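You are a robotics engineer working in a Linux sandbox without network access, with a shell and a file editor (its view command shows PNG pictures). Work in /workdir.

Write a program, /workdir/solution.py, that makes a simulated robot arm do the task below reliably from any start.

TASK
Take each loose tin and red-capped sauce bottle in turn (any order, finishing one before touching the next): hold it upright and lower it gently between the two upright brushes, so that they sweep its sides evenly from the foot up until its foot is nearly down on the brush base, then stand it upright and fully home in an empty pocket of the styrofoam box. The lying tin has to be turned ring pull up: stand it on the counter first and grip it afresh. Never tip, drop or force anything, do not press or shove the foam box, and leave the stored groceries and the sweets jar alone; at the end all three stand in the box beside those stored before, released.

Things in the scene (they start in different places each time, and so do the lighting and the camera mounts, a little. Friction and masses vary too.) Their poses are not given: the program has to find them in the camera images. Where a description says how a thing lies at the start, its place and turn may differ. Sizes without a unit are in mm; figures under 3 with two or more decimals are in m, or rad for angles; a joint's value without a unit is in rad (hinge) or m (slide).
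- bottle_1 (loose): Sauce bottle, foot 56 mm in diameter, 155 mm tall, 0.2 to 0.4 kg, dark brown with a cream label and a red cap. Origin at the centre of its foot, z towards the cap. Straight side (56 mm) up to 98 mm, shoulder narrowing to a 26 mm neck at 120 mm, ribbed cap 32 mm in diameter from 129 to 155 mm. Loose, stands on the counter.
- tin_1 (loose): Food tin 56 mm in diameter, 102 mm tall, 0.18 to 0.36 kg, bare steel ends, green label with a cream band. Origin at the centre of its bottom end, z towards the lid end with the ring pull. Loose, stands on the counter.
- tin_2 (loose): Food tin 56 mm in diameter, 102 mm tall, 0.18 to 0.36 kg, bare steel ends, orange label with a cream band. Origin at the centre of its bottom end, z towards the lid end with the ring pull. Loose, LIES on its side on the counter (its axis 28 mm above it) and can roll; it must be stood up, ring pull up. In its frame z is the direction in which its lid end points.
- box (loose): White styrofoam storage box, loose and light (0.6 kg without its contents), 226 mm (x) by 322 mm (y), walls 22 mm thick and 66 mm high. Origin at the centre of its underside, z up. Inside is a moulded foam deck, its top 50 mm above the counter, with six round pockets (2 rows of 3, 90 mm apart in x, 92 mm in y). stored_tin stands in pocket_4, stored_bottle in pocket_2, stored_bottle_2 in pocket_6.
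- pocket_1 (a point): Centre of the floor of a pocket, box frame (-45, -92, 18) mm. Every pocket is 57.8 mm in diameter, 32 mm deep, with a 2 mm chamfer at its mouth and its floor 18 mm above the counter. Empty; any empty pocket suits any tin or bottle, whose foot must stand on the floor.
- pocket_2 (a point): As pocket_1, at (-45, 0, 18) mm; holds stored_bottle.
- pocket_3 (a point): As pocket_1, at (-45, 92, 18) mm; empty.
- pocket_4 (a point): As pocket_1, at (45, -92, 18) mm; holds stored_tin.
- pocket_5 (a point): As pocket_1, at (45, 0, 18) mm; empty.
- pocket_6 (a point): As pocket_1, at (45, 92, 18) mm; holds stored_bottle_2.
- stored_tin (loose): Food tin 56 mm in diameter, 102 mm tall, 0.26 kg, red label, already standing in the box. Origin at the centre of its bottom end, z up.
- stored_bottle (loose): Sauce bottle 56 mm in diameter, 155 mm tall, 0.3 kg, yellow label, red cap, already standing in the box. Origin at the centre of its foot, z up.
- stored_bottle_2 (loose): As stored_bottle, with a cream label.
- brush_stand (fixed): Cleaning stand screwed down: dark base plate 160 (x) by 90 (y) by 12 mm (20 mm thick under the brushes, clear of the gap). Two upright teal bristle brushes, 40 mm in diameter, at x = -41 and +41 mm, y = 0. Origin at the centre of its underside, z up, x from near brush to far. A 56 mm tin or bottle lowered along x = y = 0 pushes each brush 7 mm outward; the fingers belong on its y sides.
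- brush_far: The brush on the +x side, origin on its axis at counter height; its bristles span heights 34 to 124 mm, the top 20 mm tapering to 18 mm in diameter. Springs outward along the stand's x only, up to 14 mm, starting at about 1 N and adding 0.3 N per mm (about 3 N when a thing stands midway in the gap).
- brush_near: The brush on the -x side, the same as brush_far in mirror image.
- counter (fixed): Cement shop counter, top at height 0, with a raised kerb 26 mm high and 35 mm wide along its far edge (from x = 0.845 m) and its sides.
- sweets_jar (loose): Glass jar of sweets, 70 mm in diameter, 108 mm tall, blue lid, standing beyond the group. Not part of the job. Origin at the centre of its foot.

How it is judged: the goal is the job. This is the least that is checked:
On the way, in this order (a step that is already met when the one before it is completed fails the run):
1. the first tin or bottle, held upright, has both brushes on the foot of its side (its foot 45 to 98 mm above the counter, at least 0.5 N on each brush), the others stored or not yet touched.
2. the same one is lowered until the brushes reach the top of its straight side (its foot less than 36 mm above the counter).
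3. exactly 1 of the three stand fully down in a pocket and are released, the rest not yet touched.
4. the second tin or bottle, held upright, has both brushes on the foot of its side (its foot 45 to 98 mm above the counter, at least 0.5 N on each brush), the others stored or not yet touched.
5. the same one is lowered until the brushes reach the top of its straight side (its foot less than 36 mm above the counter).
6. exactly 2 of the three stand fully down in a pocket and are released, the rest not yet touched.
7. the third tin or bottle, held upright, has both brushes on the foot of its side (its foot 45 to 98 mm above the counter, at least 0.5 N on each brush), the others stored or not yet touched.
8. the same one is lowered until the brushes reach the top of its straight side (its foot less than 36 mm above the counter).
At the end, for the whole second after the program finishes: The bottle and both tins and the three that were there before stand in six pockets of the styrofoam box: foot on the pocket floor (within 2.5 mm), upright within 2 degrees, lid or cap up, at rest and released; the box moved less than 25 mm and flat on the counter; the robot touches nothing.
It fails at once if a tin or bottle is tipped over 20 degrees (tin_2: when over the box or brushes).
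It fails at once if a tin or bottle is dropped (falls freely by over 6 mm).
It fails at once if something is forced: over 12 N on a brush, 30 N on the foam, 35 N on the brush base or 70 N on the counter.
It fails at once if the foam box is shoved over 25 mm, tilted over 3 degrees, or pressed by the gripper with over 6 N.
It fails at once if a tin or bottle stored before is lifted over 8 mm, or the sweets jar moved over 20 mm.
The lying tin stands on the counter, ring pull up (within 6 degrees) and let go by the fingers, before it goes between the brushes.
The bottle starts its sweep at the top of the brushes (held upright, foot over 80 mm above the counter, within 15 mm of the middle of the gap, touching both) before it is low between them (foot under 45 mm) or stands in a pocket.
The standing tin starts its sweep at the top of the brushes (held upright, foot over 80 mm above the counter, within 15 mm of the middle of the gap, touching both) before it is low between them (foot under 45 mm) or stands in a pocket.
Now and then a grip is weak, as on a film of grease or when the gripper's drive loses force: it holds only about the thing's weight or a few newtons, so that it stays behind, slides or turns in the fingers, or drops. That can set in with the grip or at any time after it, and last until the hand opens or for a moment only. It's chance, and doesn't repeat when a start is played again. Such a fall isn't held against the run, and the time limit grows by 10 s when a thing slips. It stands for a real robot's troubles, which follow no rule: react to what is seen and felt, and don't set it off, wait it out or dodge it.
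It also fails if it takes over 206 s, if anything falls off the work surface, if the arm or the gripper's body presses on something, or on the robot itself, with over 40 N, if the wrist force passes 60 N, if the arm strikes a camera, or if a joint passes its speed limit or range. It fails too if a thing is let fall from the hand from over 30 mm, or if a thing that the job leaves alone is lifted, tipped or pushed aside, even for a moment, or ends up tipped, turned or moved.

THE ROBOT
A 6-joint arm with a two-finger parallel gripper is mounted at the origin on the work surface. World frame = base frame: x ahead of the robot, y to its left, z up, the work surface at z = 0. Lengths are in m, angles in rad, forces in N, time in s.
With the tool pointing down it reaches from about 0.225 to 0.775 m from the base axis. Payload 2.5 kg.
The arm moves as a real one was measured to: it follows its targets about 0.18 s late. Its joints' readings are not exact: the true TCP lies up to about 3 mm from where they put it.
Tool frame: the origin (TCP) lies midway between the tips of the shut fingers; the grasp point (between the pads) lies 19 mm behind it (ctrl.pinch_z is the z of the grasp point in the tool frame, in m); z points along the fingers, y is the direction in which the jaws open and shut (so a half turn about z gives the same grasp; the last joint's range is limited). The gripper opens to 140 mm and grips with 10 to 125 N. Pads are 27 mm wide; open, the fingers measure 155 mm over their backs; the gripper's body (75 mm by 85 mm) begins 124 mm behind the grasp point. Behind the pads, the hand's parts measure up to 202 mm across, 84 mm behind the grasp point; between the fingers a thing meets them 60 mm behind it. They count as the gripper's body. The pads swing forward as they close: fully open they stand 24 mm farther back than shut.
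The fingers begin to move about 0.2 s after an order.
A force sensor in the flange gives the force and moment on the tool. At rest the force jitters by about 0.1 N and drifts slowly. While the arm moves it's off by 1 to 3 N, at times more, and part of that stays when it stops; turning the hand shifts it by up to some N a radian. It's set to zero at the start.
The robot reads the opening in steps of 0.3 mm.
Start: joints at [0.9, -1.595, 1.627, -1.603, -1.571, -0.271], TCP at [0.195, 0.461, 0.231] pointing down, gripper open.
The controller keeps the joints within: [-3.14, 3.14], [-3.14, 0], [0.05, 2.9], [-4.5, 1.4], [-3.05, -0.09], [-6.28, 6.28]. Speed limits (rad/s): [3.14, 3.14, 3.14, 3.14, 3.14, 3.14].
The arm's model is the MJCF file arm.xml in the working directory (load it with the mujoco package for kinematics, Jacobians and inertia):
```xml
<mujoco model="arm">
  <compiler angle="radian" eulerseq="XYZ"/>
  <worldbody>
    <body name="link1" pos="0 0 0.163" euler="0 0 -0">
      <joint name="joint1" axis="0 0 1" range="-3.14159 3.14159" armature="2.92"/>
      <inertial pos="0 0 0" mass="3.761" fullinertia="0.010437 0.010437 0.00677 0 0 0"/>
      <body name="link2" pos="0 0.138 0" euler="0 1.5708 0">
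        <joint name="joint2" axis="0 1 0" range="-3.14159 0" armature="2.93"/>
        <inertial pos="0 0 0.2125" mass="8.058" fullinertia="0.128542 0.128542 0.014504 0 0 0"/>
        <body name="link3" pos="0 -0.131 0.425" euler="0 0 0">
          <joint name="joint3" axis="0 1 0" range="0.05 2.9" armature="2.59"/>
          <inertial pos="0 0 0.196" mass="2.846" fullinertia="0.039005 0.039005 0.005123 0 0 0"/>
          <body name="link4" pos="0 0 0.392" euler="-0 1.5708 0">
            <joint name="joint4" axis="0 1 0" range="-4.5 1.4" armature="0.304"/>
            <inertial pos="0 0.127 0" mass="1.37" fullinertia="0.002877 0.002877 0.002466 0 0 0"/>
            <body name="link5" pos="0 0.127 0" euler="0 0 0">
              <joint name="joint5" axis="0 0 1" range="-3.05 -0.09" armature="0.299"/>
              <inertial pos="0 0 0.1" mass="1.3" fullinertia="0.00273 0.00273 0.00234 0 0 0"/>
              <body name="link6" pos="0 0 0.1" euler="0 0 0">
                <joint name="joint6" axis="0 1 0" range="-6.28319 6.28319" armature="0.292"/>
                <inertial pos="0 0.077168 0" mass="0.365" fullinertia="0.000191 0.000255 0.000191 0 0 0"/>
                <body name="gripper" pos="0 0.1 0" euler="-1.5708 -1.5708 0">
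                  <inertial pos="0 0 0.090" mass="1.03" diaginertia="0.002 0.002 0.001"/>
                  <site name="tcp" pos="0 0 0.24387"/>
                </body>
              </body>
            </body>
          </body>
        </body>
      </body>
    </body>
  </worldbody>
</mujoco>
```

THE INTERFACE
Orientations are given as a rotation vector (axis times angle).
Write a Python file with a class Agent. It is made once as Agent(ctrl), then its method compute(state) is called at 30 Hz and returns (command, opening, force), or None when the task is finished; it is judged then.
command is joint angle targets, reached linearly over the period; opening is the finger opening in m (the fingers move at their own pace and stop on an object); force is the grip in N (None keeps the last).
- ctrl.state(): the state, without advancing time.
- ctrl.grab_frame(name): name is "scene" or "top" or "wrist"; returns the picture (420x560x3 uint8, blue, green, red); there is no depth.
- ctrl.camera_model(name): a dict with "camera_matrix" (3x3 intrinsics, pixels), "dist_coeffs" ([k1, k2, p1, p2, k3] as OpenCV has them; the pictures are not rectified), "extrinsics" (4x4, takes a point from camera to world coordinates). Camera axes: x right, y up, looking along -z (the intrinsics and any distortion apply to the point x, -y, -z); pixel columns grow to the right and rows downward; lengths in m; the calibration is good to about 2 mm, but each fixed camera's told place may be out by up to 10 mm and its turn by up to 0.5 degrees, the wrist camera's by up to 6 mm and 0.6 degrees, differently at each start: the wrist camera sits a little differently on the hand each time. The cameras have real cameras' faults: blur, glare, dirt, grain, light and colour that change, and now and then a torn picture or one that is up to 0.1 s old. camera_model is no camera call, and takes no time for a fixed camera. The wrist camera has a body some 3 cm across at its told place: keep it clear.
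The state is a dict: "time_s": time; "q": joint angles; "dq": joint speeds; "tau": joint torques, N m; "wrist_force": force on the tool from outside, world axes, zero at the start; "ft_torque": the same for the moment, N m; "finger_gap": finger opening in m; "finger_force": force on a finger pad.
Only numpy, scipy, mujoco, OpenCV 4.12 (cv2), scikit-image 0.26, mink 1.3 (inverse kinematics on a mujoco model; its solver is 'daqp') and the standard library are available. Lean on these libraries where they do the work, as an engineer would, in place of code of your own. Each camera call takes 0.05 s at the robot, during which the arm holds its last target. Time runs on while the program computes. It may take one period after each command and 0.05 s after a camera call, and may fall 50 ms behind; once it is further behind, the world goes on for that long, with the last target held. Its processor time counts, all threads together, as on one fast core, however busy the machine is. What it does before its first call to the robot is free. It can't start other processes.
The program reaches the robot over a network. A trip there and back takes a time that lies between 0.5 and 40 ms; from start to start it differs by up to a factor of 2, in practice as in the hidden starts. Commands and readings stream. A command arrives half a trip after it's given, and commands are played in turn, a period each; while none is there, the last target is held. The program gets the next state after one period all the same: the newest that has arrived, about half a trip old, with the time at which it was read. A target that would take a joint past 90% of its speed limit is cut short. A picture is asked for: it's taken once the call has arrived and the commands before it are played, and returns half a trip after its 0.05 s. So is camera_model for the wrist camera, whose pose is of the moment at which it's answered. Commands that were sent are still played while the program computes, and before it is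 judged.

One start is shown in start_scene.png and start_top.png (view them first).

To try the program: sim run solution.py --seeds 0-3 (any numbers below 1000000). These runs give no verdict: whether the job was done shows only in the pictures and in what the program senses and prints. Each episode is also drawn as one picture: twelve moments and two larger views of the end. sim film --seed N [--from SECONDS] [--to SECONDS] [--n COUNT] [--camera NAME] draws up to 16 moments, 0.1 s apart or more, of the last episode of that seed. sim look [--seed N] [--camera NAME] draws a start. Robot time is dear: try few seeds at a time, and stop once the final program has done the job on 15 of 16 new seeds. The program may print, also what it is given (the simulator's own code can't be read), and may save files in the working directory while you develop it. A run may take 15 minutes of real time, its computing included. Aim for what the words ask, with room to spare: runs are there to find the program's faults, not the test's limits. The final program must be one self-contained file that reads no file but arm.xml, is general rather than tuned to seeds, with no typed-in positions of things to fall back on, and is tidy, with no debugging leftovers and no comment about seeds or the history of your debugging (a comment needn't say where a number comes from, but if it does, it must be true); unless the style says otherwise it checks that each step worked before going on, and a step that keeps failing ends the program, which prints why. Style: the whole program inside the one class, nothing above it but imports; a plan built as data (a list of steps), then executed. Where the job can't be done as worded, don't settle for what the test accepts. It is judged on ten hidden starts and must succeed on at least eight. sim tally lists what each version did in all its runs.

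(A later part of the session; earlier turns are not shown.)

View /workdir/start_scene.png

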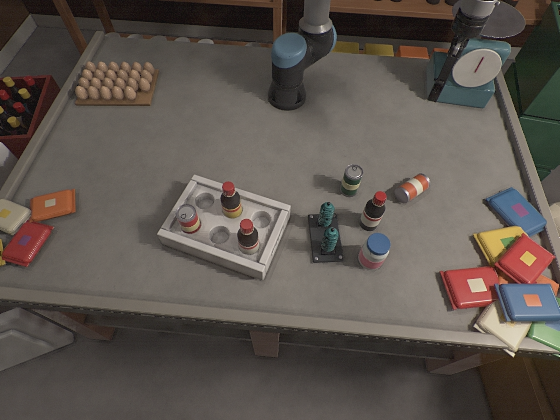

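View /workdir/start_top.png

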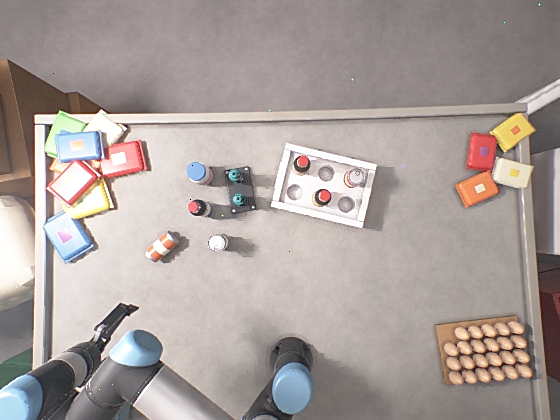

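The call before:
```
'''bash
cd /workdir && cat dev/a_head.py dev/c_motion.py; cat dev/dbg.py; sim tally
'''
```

```text
import itertools
from collections import deque
from types import SimpleNamespace

import cv2
import mink
import mujoco
import numpy as np
from scipy.optimize import least_squares
from scipy.spatial.transform import Rotation


class Agent:
    """Sweeps two tins and a bottle between the brushes and stands them in the foam box.

    Things are found roughly by colour in the fixed cameras and then exactly by fitting
    their known shapes to the edges in wrist pictures. Every step is a generator that
    yields once per control period. A hand pose is (x, y, z, yaw, pitch) of the TCP, with
    the jaw axis level; the pose of a thing is a 4x4 matrix.
    """

    class Retry(Exception):
        """A step did not work; the thing in hand is begun afresh."""

    class Abort(Exception):
        """The job cannot go on."""

    RATE = 30
    # hue and its spread in degrees, and the saturation that counts in full
    HUES = {"red": (354, 16, 0.27), "orange": (16, 13, 0.27), "cream": (58, 22, 0.12),
            "green": (155, 35, 0.16), "teal": (180, 18, 0.30), "blue": (214, 16, 0.27)}
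    COLOURS = list(HUES) + ["dark", "light", "grey"]
    POCKETS = [(-0.045, -0.092), (-0.045, 0), (-0.045, 0.092),
               (0.045, -0.092), (0.045, 0), (0.045, 0.092)]
    POCKET_FLOOR, DECK, BRUSH_BASE, BRUSH_TOP = 0.018, 0.050, 0.012, 0.124
    RADIUS = 0.028
    LOOSE = ("bottle_1", "tin_1", "tin_2")
    GRIP_FORCE = 60
    JOINT_SPEED = 2.2
    OPENING_PLAY = 0.020  # how much wider than a thing the jaws open
    FREE_HEIGHT = 0.20  # finger tips at this height pass over everything
    FLANGE = 0.244  # from the force sensor to the TCP
    SAG = 0.020  # room left under a carried thing in case it slides
    SWEEP_TOP, SWEEP_BOTTOM = 0.155, 0.020  # heights of the foot
    RING_PULL = 0.045  # least darkness of the loop against the lid
    TRIES = 5

    def __init__(self, ctrl):
        cv2.setNumThreads(1)
        self.ctrl = ctrl
        self.arm = mink.Configuration(mujoco.MjModel.from_xml_path("arm.xml"))
        self.tcp_task = mink.FrameTask("tcp", "site", position_cost=1.0, orientation_cost=0.3)
        self.things = self.build_things()
        self.build_world()
        self.held = self.in_hand = self.held_gap = self.skin = None
        self.guesses, self.views, self.swept, self.pocket_of = {}, [], set(), {}
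        self.loads = deque(maxlen=10)

        self.cameras = {name: ctrl.camera_model(name) for name in ("top", "scene", "wrist")}
        self.state = ctrl.state()
        self.joints, self.opening = np.array(self.state["q"]), self.state["finger_gap"]
        tool = self.tool_pose(self.joints)
        self.mount = np.linalg.inv(tool) @ self.cameras["wrist"]["extrinsics"]
        self.hand = np.array([*tool[:3, 3], np.arctan2(tool[1, 0], tool[0, 0]), 0.0])
        self.home = self.hand.copy()
        self.script = self.execute(self.make_plan())

    def compute(self, state):
        self.state = state
        self.loads.append(np.append(state["wrist_force"], state["ft_torque"]))
        try:
            next(self.script)
        except StopIteration:
            return None
        return self.joints, self.opening, self.GRIP_FORCE

#PLAN

    # ------------------------------------------------------------------ geometry

    @staticmethod
    def rigid(position=(0, 0, 0), turn=(0, 0, 0)):
        pose = np.eye(4)
        pose[:3, :3] = Rotation.from_rotvec(turn).as_matrix()
        pose[:3, 3] = position
        return pose

    @staticmethod
    def carry_points(pose, points):
        return points @ np.swapaxes(pose[..., :3, :3], -1, -2) + pose[..., None, :3, 3]

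    @staticmethod
    def shifted(pose, pivot, offsets):
        """The pose moved by offsets (x, y, z, rotation vector) given in the pivot frame."""
        offsets = np.asarray(offsets, float)
        moves = np.tile(np.eye(4), offsets.shape[:-1] + (1, 1))
        moves[..., :3, :3] = Rotation.from_rotvec(offsets[..., 3:]).as_matrix()
        moves[..., :3, 3] = offsets[..., :3]
        return pivot @ moves @ (np.linalg.inv(pivot) @ pose)

    @staticmethod
    def hand_matrix(hand):
        pose = np.eye(4)
        pose[:3, :3] = Rotation.from_euler("ZY", hand[3:5]).as_matrix() * [1, -1, -1]
        pose[:3, 3] = hand[:3]
        return pose

    @staticmethod
    def link_angle(gap):
        """Swing of the gripper's 100 mm finger links at a finger opening."""
        return np.arcsin(gap / 0.2 - 0.049)

    def setback(self, gap):
        """How far the finger tips stand behind the TCP at a finger opening."""
        return 0.1 * (1 - np.cos(self.link_angle(gap)))

    def lean(self, pose):
        return np.arccos(np.clip(pose[2, 2], -1, 1))

    # ------------------------------------------------------------------ shapes

    def build_things(self):
        """Shapes in mm: coloured bands (z0, z1, r0, r1), edge circles (z, r), solids."""
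        def tin(label, band):
            return dict(bands=[(0, 8, 28, 28, "grey"), (8, 39, 28, 28, label),
                               (39, 65, 28, 28, band), (65, 93, 28, 28, label),
                               (93, 102, 28, 28, "grey"), (102, 102, 28, 0, "grey")],
                        circles=[(0, 28), (8, 28), (39, 28), (65, 28), (93, 28), (101.2, 27.8),
                                 (101, 21)],
                        barrels=[(0, 101.3, 28)])
        bottle = dict(bands=[(25, 60, 28, 28, "light"), (80, 98, 28, 28, "dark"),
                             (98, 120, 28, 13, "dark"), (131, 155, 16, 16, "red"),
                             (155, 155, 16, 0, "red")],
                      circles=[(0, 28), (98, 28), (155, 16)],
                      barrels=[(0, 98, 28), (98, 110, 21), (110, 129, 13), (129, 155, 16)])
        jar = dict(bands=[(10, 45, 35, 35, "red"), (96, 108, 31, 31, "blue"),
                          (108, 108, 31, 0, "blue")],
                   circles=[(0, 35), (108, 31)], barrels=[(0, 94, 35), (94, 108, 31)])
        brush = dict(bands=[(34, 104, 20, 20, "teal"), (104, 124, 20, 9, "teal")],
                     circles=[(104, 20), (124, 11), (127, 4.5)],
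                     barrels=[(34, 104, 20), (104, 124, 11)])
        mouth = dict(bands=[], circles=[(49, 30)], barrels=[])
        at = [np.array([x * 1000, y * 1000, 18]) for x, y in self.POCKETS]
        walls = [(s * 102, 0, 33, 11, 161, 33) for s in (-1, 1)]
        walls += [(0, s * 150, 33, 91, 11, 33) for s in (-1, 1)]
        origin = np.zeros(3)
        return {
            "box": self.build_thing(
                "red", (*at[1][:2], 168),
                [(bottle, at[1]), (tin("red", "cream"), at[3]), (bottle, at[5])]
                + [(mouth, at[i] * [1, 1, 0]) for i in (0, 2, 4)],
                blocks=walls + [(0, 0, 24, 91, 139, 24)],
                frames=[(113, 161, 66, None), (102, 150, 66, "light"), (91, 139, 66, None)]),
            "stand": self.build_thing(
                "teal", (41, 0, 90), [(brush, np.array([x, 0, 0])) for x in (-41, 41)],
                blocks=[(0, 0, 6, 80, 45, 6)], frames=[(80, 45, 12, None), (70, 33, 12, "dark")]),
            "jar": self.build_thing("blue", (0, 0, 108), [(jar, origin)]),
            "bottle_1": self.build_thing("red", (0, 0, 148), [(bottle, origin)],
                                         height=0.155, width=0.032, depth=0.033),
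            "tin_1": self.build_thing("green", (0, 0, 51), [(tin("green", "cream"), origin)],
                                      height=0.102, width=0.056, depth=0.042),
            "tin_2": self.build_thing("orange", (0, 0, 51), [(tin("orange", "light"), origin)],
                                      height=0.102, width=0.056, depth=0.042),
        }

    def build_thing(self, key_colour, key_point, rounds, blocks=(), frames=(), **grip):
        """Samples a shape into colour spots (point, normal, colour) and edges (point, tangent)."""
        def around(count):
            angle = np.linspace(0, 2 * np.pi, count, endpoint=False)
            return np.column_stack([np.cos(angle), np.sin(angle), 0 * angle])
        up = np.array([0, 0, 1.0])
        spots, edges, barrels = [], [], []
        for shape, place in rounds:
            for z0, z1, r0, r1, colour in shape["bands"]:
                slant = np.hypot(z1 - z0, r0 - r1)
                for share, out in itertools.product((0.25, 0.75), around(10)):
                    point = place + out * (r0 + share * (r1 - r0)) + up * (z0 + share * (z1 - z0))
                    normal = (out * (z1 - z0) + up * (r0 - r1)) / slant
                    spots.append([*point / 1000, *normal, self.COLOURS.index(colour)])
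            for z, r in shape["circles"]:
                edges += [[*(place + out * r + up * z) / 1000, -out[1], out[0], 0]
                          for out in around(int(12 + 1.3 * r))]
            barrels += [(*place[:2], place[2] + z0, place[2] + z1, r)
                        for z0, z1, r in shape["barrels"]]
        for x, y, z, colour in frames:
            corners = np.array([(x, y, z), (-x, y, z), (-x, -y, z), (x, -y, z)]) / 1000
            for a, b in zip(corners, np.roll(corners, 1, axis=0)):
                length = np.linalg.norm(b - a)
                line = np.linspace(a, b, int(length / (0.02 if colour else 0.005)))[1:-1]
                if colour:
                    spots += [[*point, *up, self.COLOURS.index(colour)] for point in line]
                else:
                    edges += [[*point, *(b - a) / length] for point in line]
        return SimpleNamespace(
            key_colour=self.COLOURS.index(key_colour), key_point=np.array(key_point) / 1000,
            spots=np.array(spots), edges=np.array(edges), barrels=np.array(barrels) / 1000,
            blocks=np.array(blocks) / 1000, pose=None, **grip)

    def build_world(self):
        """A MuJoCo model of the hand and the things, for lines of sight and clearances."""
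        box, cylinder = mujoco.mjtGeom.mjGEOM_BOX, mujoco.mjtGeom.mjGEOM_CYLINDER
        spec = mujoco.MjSpec()
        hand = spec.worldbody.add_body(name="hand", mocap=True)
        hand.add_geom(type=box, pos=[0, 0, -0.193], size=[0.0375, 0.0425, 0.05], group=1)
        hand.add_geom(type=box, pos=[0, 0, -0.193], size=[0.024, 0.04, 0.033])
        hand.add_geom(type=cylinder, pos=[0, 0, -0.32], size=[0.05, 0.08, 0], group=1)
        hand.add_geom(pos=[0.065, 0, -0.224], size=[0.025, 0, 0], group=1)
        for side in (-1, 1):
            link = hand.add_body(pos=[0, side * 0.0127, -0.179])
            link.add_joint(axis=[-side, 0, 0])
            link.add_geom(type=box, pos=[0, 0, 0.05], size=[0.0185, 0.006, 0.052])
            link.add_geom(type=box, pos=[0, side * 0.032, 0.045], size=[0.0135, 0.014, 0.045])
            finger = link.add_body(pos=[0, 0, 0.1])
            finger.add_joint(axis=[side, 0, 0])
            finger.add_geom(type=box, pos=[0, -side * 0.004, 0.046], size=[0.0135, 0.004, 0.033])
            finger.add_geom(type=box, pos=[0, side * 0.009, 0.004], size=[0.0135, 0.015, 0.018])
        for name, thing in self.things.items():
            body = spec.worldbody.add_body(name=name, mocap=True)
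            for x, y, z0, z1, r in thing.barrels:
                body.add_geom(type=cylinder, pos=[x, y, (z0 + z1) / 2],
                              size=[r - 0.0005, (z1 - z0) / 2 - 0.0003, 0])
            for block in thing.blocks:
                body.add_geom(type=box, pos=block[:3], size=block[3:] - 0.0003)
        self.world = spec.compile()
        self.world_data = mujoco.MjData(self.world)
        roots = self.world.body_rootid[self.world.geom_bodyid]
        self.geoms = {name: np.flatnonzero(roots == self.world.body(name).id)
                      for name in ("hand", *self.things)}

    def pose_world(self, tool, gap, **moved):
        """Puts the hand and the things into the world model; unknown things go out of the way."""
        away = self.rigid((0, 0, -5))
        poses = {name: thing.pose for name, thing in self.things.items()}
        if self.held:
            poses[self.held] = tool @ self.in_hand
        for name, pose in {**poses, "hand": tool, **moved}.items():
            pose = away if pose is None else pose
            index = self.world.body(name).mocapid[0]
            self.world_data.mocap_pos[index] = pose[:3, 3]
            mujoco.mju_mat2Quat(self.world_data.mocap_quat[index], pose[:3, :3].flatten())
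        self.world_data.qpos[:] = self.link_angle(gap)
        mujoco.mj_kinematics(self.world, self.world_data)

    def clearance(self, hand, gap, ignore=(), limit=0.04):
        """Least distance from the hand, and what it holds, to the other things."""
        self.pose_world(self.hand_matrix(hand), gap)
        moving = [name for name in ("hand", self.held) if name and name not in ignore]
        ours = np.concatenate([self.geoms[name] for name in moving])
        theirs = np.concatenate([geoms for name, geoms in self.geoms.items()
                                 if name not in (*moving, *ignore)])
        centres, radii = self.world_data.geom_xpos, self.world.geom_rbound
        apart = (np.linalg.norm(centres[ours, None] - centres[theirs], axis=2)
                 - radii[ours, None] - radii[theirs])
        return min([limit] + [
            mujoco.mj_geomDistance(self.world, self.world_data, ours[i], theirs[j], limit, None)
            for i, j in np.argwhere(apart < limit)])

    # ------------------------------------------------------------------ motion

    def tool_pose(self, joints):
        self.arm.update(np.array(joints))
        return self.arm.get_transform_frame_to_world("tcp", "site").as_matrix()

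    def solve_joints(self, hand, seed):
        """Joint angles for a hand pose, or None if it cannot be reached."""
        self.arm.update(np.array(seed))
        self.tcp_task.set_target(mink.SE3.from_matrix(self.hand_matrix(hand)))
        for _ in range(25):
            step = mink.solve_ik(self.arm, [self.tcp_task], 1.0, "daqp", damping=1e-6)
            self.arm.integrate_inplace(step / max(1, 2 * np.abs(step).max()), 1.0)
            if np.abs(step).max() < 2e-3:
                break
        return self.arm.q if np.abs(self.tcp_task.compute_error(self.arm)).max() < 1e-4 else None

    def is_reachable(self, hand):
        """Whether the arm holds a pose well within range, clear of itself and the back corners."""
        bearing = np.arctan2(hand[1], hand[0]) - 0.25
        joints = self.solve_joints(hand, [bearing, -1.5, 1.7, -1.77, -1.57, bearing - hand[3]])
        if joints is None or not (0.35 < joints[2] < 2.65 and -2.5 < joints[4] < -0.65):
            return False
        elbow, *wrist = (self.arm.data.body(f"link{index}").xpos for index in (3, 4, 5, 6))
        forearm = (elbow - wrist[0]) / np.linalg.norm(elbow - wrist[0])
        in_back_corner = any(x < 0.1 and abs(y) > 0.46 for x, y, _ in wrist)
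        return (self.hand_matrix(hand)[:3, 2] @ forearm < 0.35 and wrist[0][2] > 0.2
                and np.hypot(*hand[:2]) > 0.24 and not in_back_corner)

    def equivalent_yaw(self, yaw, period=2 * np.pi):
< truncated lines 288-303 >
...t with its foot at a point."""
        axis = self.in_hand[:3, 2]
        hand = np.array([0, 0, 0, yaw, -np.arctan2(axis[0], -axis[2])])
        hand[:3] = foot - (self.hand_matrix(hand) @ self.in_hand)[:3, 3]
        return hand

    def recent_load(self, count):
        """The wrist force and moment, averaged over the last readings."""
        return np.mean(list(self.loads)[-count:], axis=0)

    def joint_path(self, hands):
        path = [self.joints]
        for hand in hands:
            path.append(self.solve_joints(hand, path[-1]))
            if path[-1] is None:
                raise self.Retry("a pose is out of the arm's reach")
        return path[1:]

    def tick(self, bump=20.0):
        """One control period. Watches the grip, and backs away if the wrist force jumps."""
        yield
        if self.held_gap and self.state["finger_gap"] < self.held_gap - 0.008:
            self.things[self.held].pose = self.held_pose()
            self.held = self.held_gap = None
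            raise self.Retry("it slipped out of the fingers")
        jump = (self.recent_load(2) - self.loads[0])[:3]
        if np.linalg.norm(jump) > bump:
            self.halt()
            away = 0.005 * jump / np.linalg.norm(jump)
            yield from self.move(self.hand + [*away, 0, 0], bump=np.inf)
            for _ in range(self.loads.maxlen * 2):
                yield
            raise self.Retry("the hand met something unexpected")

    def halt(self):
        """Makes the pose that the lagging arm has reached its target."""
        tool = self.tool_pose(self.state["q"])
        yaw = self.equivalent_yaw(np.arctan2(tool[0, 1], -tool[1, 1]))
        self.hand = np.array([*tool[:3, 3], yaw, np.arctan2(-tool[2, 0], -tool[2, 2])])
        self.joints = np.array(self.state["q"])
        self.loads.extend([self.loads[-1]] * self.loads.maxlen)

    def wait(self, seconds):
        for _ in range(round(seconds * self.RATE)):
            yield from self.tick()

    def settle(self):
        for _ in range(self.RATE):
            yield from self.tick()
            if np.abs(self.state["q"] - self.joints).max() < 5e-4:
                break

    def move(self, *waypoints, speed=0.55, bump=20.0):
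        """Minimum-jerk legs through the waypoints, overlapping a little at the corners."""
        start = self.hand
        legs = np.diff([start, *waypoints], axis=0)
        acceleration, spin = (1.0, 1.6) if self.held else (1.8, 2.0)
        lengths = np.linalg.norm(legs[:, :3], axis=1)
        angles = np.abs(legs[:, 3]) + 1.4 * np.abs(legs[:, 4])
        times = np.max([1.875 * lengths / speed, np.sqrt(5.77 * lengths / acceleration),
                        1.875 * angles / spin, np.sqrt(angles), 0 * angles + 0.05], axis=0)
        begins = np.append(0, np.cumsum(times[:-1] - 0.25 * np.minimum(times[:-1], times[1:])))
        count = int((begins[-1] + times[-1]) * self.RATE) + 1
        for _ in range(3):
            clock = np.linspace(0, begins[-1] + times[-1], count + 1)[1:, None]
            phase = np.clip((clock - begins) / times, 0, 1)
            hands = start + phase ** 3 * (10 - 15 * phase + 6 * phase ** 2) @ legs
            path = self.joint_path(hands)
            fastest = np.abs(np.diff([self.joints, *path], axis=0)).max() * self.RATE
            haste = fastest / self.JOINT_SPEED
            if haste <= 1:
                break
            count = int(count * min(haste, 2) * 1.02) + 1
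        else:
            raise self.Retry("the way leads too near a singular pose of the arm")
        for self.hand, self.joints in zip(hands, path):
            yield from self.tick(bump)

    def crossing_height(self, start, goal):
        """The lowest TCP height at which the straight way between two poses is clear."""
        count = 2 + int(np.linalg.norm((goal - start) * [1, 1, 0, 0.1, 0.25]) / 0.02)
        path = np.linspace(start, goal, count)
        sag, gap, room = (self.SAG, self.held_gap, 0.01) if self.held else (0, self.opening, 0.018)
        height = max(start[2], goal[2]) - sag
        for hand in path:
            hand[2] = height
            while self.clearance(hand, gap, limit=0.02) < room and height < 0.4:
                hand[2] = height = height + 0.005
        return height + sag

    def travel(self, goal, floor=0.0):
        """Up, across and down to a hand pose, no higher than need be."""
        height = max(floor, self.crossing_height(self.hand, goal))
        yield from self.move(self.raised(self.hand, height - self.hand[2]),
                             self.raised(goal, height - goal[2]), goal)

    def feel_down(self, depth, speed, rest, threshold, give=None):
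        """Lowers the hand by up to a depth, stopping at an upward force; returns the peak force.

        rest is the wrist load when hanging free. give maps the load to a sideways velocity.
        """
        bottom, peak = self.hand[2] - depth, 0.0
        lagging = round(0.25 * self.RATE)
        while lagging:
            hand = self.hand.copy()
            lagging -= hand[2] <= bottom
            hand[2] = max(bottom, hand[2] - speed / self.RATE)
            if give:
                hand[:2] += give(self.recent_load(3) - rest) / self.RATE
            self.hand, self.joints = hand, self.joint_path([hand])[0]
            yield from self.tick(bump=np.inf)
            peak = max(peak, self.recent_load(2)[2] - rest[2])
            if peak > threshold:
                self.halt()
                break
        return peak

    def meets_support(self, depth, speed, rest, threshold, give=None):
        return (yield from self.feel_down(depth, speed, rest, threshold, give)) > threshold

    @staticmethod
    def give_in_pocket(load):
        """Yields to a sideways force beyond the sensor's noise."""
        force = np.linalg.norm(load[:2]) + 1e-6
        return 0.0005 * np.clip(force - 2, 0, 5) * load[:2] / force

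    def give_between_brushes(self, load):
        """Drifts along the stand until both brushes press alike, judged by the wrist moment."""
        along = self.things["stand"].pose[:2, 0]
        lever = self.hand[2] + self.FLANGE - max(0.07, self.held_pose()[2, 3])
        force = np.array([-load[4], load[3]]) @ along / lever
        return 0.0015 * np.sign(force) * np.clip(abs(force) - 0.2, 0, 2) * along

    def feel_into(self, foot, yaw, depth):
        """Eases the held foot down from a point into an opening, shifting where it meets a rim.

        Returns the wrist load when hanging free.
        """
        mouth = self.hand_for_foot(foot, yaw)
        for _ in range(6):
            yield from self.move(mouth, speed=0.06, bump=6)
            rest = yield from self.weigh()
            if not (yield from self.meets_support(depth, 0.007, rest, 3.5, self.give_in_pocket)):
                return rest
            yield from self.wait(0.35)
            mouth[:2] = self.hand[:2] + 0.0015 * self.way_in(self.recent_load(5) - rest)
        yield from self.move(mouth, speed=0.06)
        raise self.Retry("its foot does not find the way in")

    def way_in(self, load):
        """The direction away from the chamfer or rim that the held foot has met."""
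        direction = load[:2]
        if np.linalg.norm(direction) < 1.2:
            lever = self.held_pose()[:3, 3] - self.backed_off(self.hand, self.FLANGE)[:3]
            moment = load[3:] - np.cross(lever, load[:3])
            direction = np.array([moment[1], -moment[0]])
        return direction / (np.linalg.norm(direction) + 1e-9)

    def weigh(self):
        """The wrist load with the arm at rest."""
        yield from self.settle()
        yield from self.wait(0.1)
        return self.recent_load(4)

    def look(self):
        yield from self.settle()
        return self.take_view("wrist")

    def close_on(self, name, width):
        """Shuts the fingers on a thing and checks that they stop at its width."""
        yield from self.settle()
        for self.opening in np.linspace(self.opening, width - 0.004, 10):
            yield from self.tick()
        self.opening = width - 0.02
        yield from self.wait(0.35)
        if abs(self.state["finger_gap"] - width) > 0.005:
            raise self.Retry("the fingers did not close on it")
        self.held, self.held_gap = name, self.state["finger_gap"]
        self.in_hand = np.linalg.inv(self.hand_matrix(self.hand)) @ self.things[name].pose
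        self.in_hand[1, 3] = 0
        view = yield from self.look()
        pose, share = self.fit(name, [view], [view.tool @ self.in_hand], self.pinch_frame(view),
                               (0.002, 0.0005, 0, 0, 0, 0))
        if share > 0.5:
            self.in_hand = np.linalg.inv(view.tool) @ pose
        self.skin = self.learn_skin(view)

    def release(self):
        """Opens the fingers a little wider than the thing and checks that they have let go."""
        if self.held:
            self.things[self.held].pose = self.held_pose()
        self.held = self.held_gap = None
        gap = self.state["finger_gap"]
        for self.opening in np.linspace(gap, min(gap + 0.8 * self.OPENING_PLAY, 0.14), 6):
            yield from self.tick()
        for _ in range(self.RATE):
            yield from self.tick()
            if self.state["finger_gap"] > self.opening - 0.003:
                return
        raise self.Abort("the fingers do not open")
import pickle, time, numpy as np, cv2
from scipy.spatial.transform import Rotation as R
_ns={}; exec(compile(open('/workdir/solution.py').read().replace('        return np.linalg.inv(view.tool) @ best if','        self.lk=likeness\n        return np.linalg.inv(view.tool) @ best if'),'solution.py','exec'),_ns); Base=_ns['Agent']
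np.set_printoptions(precision=1,suppress=True,linewidth=200)
class Tap:
    def __init__(s,c): s.c=c; s.fr=[]; s.pinch_z=c.pinch_z
    def grab_frame(s,n): f=s.c.grab_frame(n); s.fr=s.fr[-2:]+[f]; return f
    def state(s): return s.c.state()
    def camera_model(s,n): return s.c.camera_model(n)
class Agent(Base):
    def __init__(s,c):
        s.L=[]; s.V=[]; s.F=[]; s.T=[]; s.step=''
        super().__init__(Tap(c)); s.m0=s.mount.copy(); s.id='%.4f'%s.cameras['top']['extrinsics'][0,3]
    def p(s,*a): s.T.append('%6.1f '%s.state['time_s']+' '.join(str(x) for x in a))
    def make_plan(s):
        return super().make_plan()
    def take_view(s,cam):
        v=super().take_view(cam); v.k=len(s.V)
        s.V.append(dict(cam=cam,im=s.med(),st=s.ctrl.state(),mount=s.mount.copy(),held=s.held,in_hand=s.in_hand,poses={n:t.pose for n,t in s.things.items()})); return v
    def fit(s,name,views,starts,pivot,spread,ms=(0,)*6):
        p,sh=super().fit(name,views,starts,pivot,spread,ms)
        s.F.append((name,[v.k for v in views],p,sh,s.mount.copy()))
        s.p('   fit',name,[v.k for v in views],p[:3,3]*1000,'yaw %.1f share %.2f col %.2f'%(np.degrees(np.arctan2(p[1,0]+p[1,2],p[0,0]+p[0,2])),sh,s.colour_match(views[-1],name,p[None])[0]))
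        if ms[0]: d=np.linalg.inv(s.m0)@s.mount; s.p('   MOUNT',d[:3,3]*1000,np.degrees(R.from_matrix(d[:3,:3]).as_rotvec()).round(2).tolist())
        return p,sh
    def measure_in_hand(s,v):
        n=super().measure_in_hand(v)
        if n is not None:
            f=lambda m:(m[:3,3]*1000+m[:3,2]*(s.things[s.held].height*1000-20),'%.1f'%np.degrees(np.arctan2(m[0,2],-m[2,2])))
            s.p('   inhand',*f(s.in_hand),'->',*f(n),'like %.2f'%s.lk)
        else: s.p('   inhand none like %.2f'%s.lk)
        return n
    def ring_pull_evidence(s,v,p):
        e=super().ring_pull_evidence(v,p); s.p('   ring %.3f'%e); return e
    def feel_down(s,depth,speed,rest,*a,**k):
        h=s.hand.copy(); n=len(s.L); r=yield from super().feel_down(depth,speed,rest,*a,**k)
        F=np.array([l[1] for l in s.L[n:]]+[s.loads[-1][:3]])-rest[:3]
        s.p('   feel',r>(a[0]),'foot %.1f'%(s.held_pose()[2,3]*1000),'moved',(s.hand-h)[:3]*1000,'Fmax',abs(F).max(0),'Mend',((s.recent_load(5)-rest)[3:]).round(2).tolist()); return r
    def compute(s,st):
        try: r=super().compute(st)
        except Exception:
            import traceback; traceback.print_exc(); s.p(traceback.format_exc()); r=None
        s.L.append((st['time_s'],np.array(st['wrist_force']),np.array(st['ft_torque']),st['finger_gap'],st['finger_force'],s.hand.copy(),np.array(st['q'])))
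        if r is None or len(s.L)%300==0: open(f'/workdir/dev/runs/{s.id}.txt','w').write('\n'.join(s.T)+'\n')
        if r is None:
            print('id',s.id); s.save()
        return r
    def med(s):
        f=s.ctrl.fr; return [np.maximum(np.minimum(f[0],f[1]),np.minimum(np.maximum(f[0],f[1]),f[2]))]
    def save(s):
        for v in s.V: v['im']=[cv2.imencode('.jpg',v['im'][0],[1,98,cv2.IMWRITE_JPEG_SAMPLING_FACTOR,cv2.IMWRITE_JPEG_SAMPLING_FACTOR_444])[1]]
        pickle.dump(dict(L=s.L,V=s.V,F=s.F,cams=s.cameras),open(f'/workdir/dev/runs/{s.id}.pk','wb'))
def wrap(n):
    def f(s,*a,**k):
        s.p(n,*[x for x in a if isinstance(x,str)],s.hand*[1000,1000,1000,57.3,57.3])
        try: return (yield from getattr(Base,n)(s,*a,**k))
        except (Base.Retry,Base.Abort) as e: s.p('!!',n,e); raise
    f.__name__=n; setattr(Agent,n,f)
for n in 'locate calibrate stand_up pick sweep stow check_stowed withdraw recover set_down close_on release'.split(): wrap(n)
versions 1-1: 2 runs
version 2, dev/p1.py: 6 runs, on seeds 0,6,8-9,11,13; peak wrist force 1 N, highest fall 0 mm, largest shift of a thing to be left alone 0 mm
version 3, dev/p2.py: 14 runs, on seeds 1-5,7,10,12,14-19; peak wrist force 0 N, highest fall 0 mm, largest shift of a thing to be left alone 0 mm
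version 4, dev/dbg.py: 3 runs, on seeds 2; peak wrist force 8 N, highest fall 0 mm, largest shift of a thing to be left alone 0 mm
version 5, dev/dbg.py: 1 runs, on seeds 0; peak wrist force 8 N, highest fall 0 mm, largest shift of a thing to be left alone 0 mm
version 6, dev/dbg.py: 3 runs, on seeds 0,6,9; peak wrist force 29 N, highest fall 0 mm, largest shift of a thing to be left alone 0 mm
version 7, dev/dbg.py: 4 runs, on seeds 4,6,9,12; peak wrist force 51 N, highest fall 0 mm, largest shift of a thing to be left alone 0 mm
version 8, dev/dbg.py: 7 runs, on seeds 0,7,9,11,17-19; peak wrist force 11 N, highest fall 0 mm, largest shift of a thing to be left alone 0 mm
version 9, dev/injB.py: 1 runs, on seeds 3; peak wrist force 12 N, highest fall 26 mm, largest shift of a thing to be left alone 0 mm
version 10, dev/injA.py: 1 runs, on seeds 1; peak wrist force 7 N, highest fall 0 mm, largest shift of a thing to be left alone 0 mm
version 11, dev/injC.py: 1 runs, on seeds 5; peak wrist force 11 N, highest fall 99 mm, largest shift of a thing to be left alone 0 mm
version 12, dev/injC.py: 1 runs, on seeds 8; peak wrist force 2 N, highest fall 0 mm, largest shift of a thing to be left alone 0 mm
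version 13, dev/injB.py: 1 runs, on seeds 3; peak wrist force 7 N, highest fall 40 mm, largest shift of a thing to be left alone 0 mm
The program as it stands hasn't run.
```

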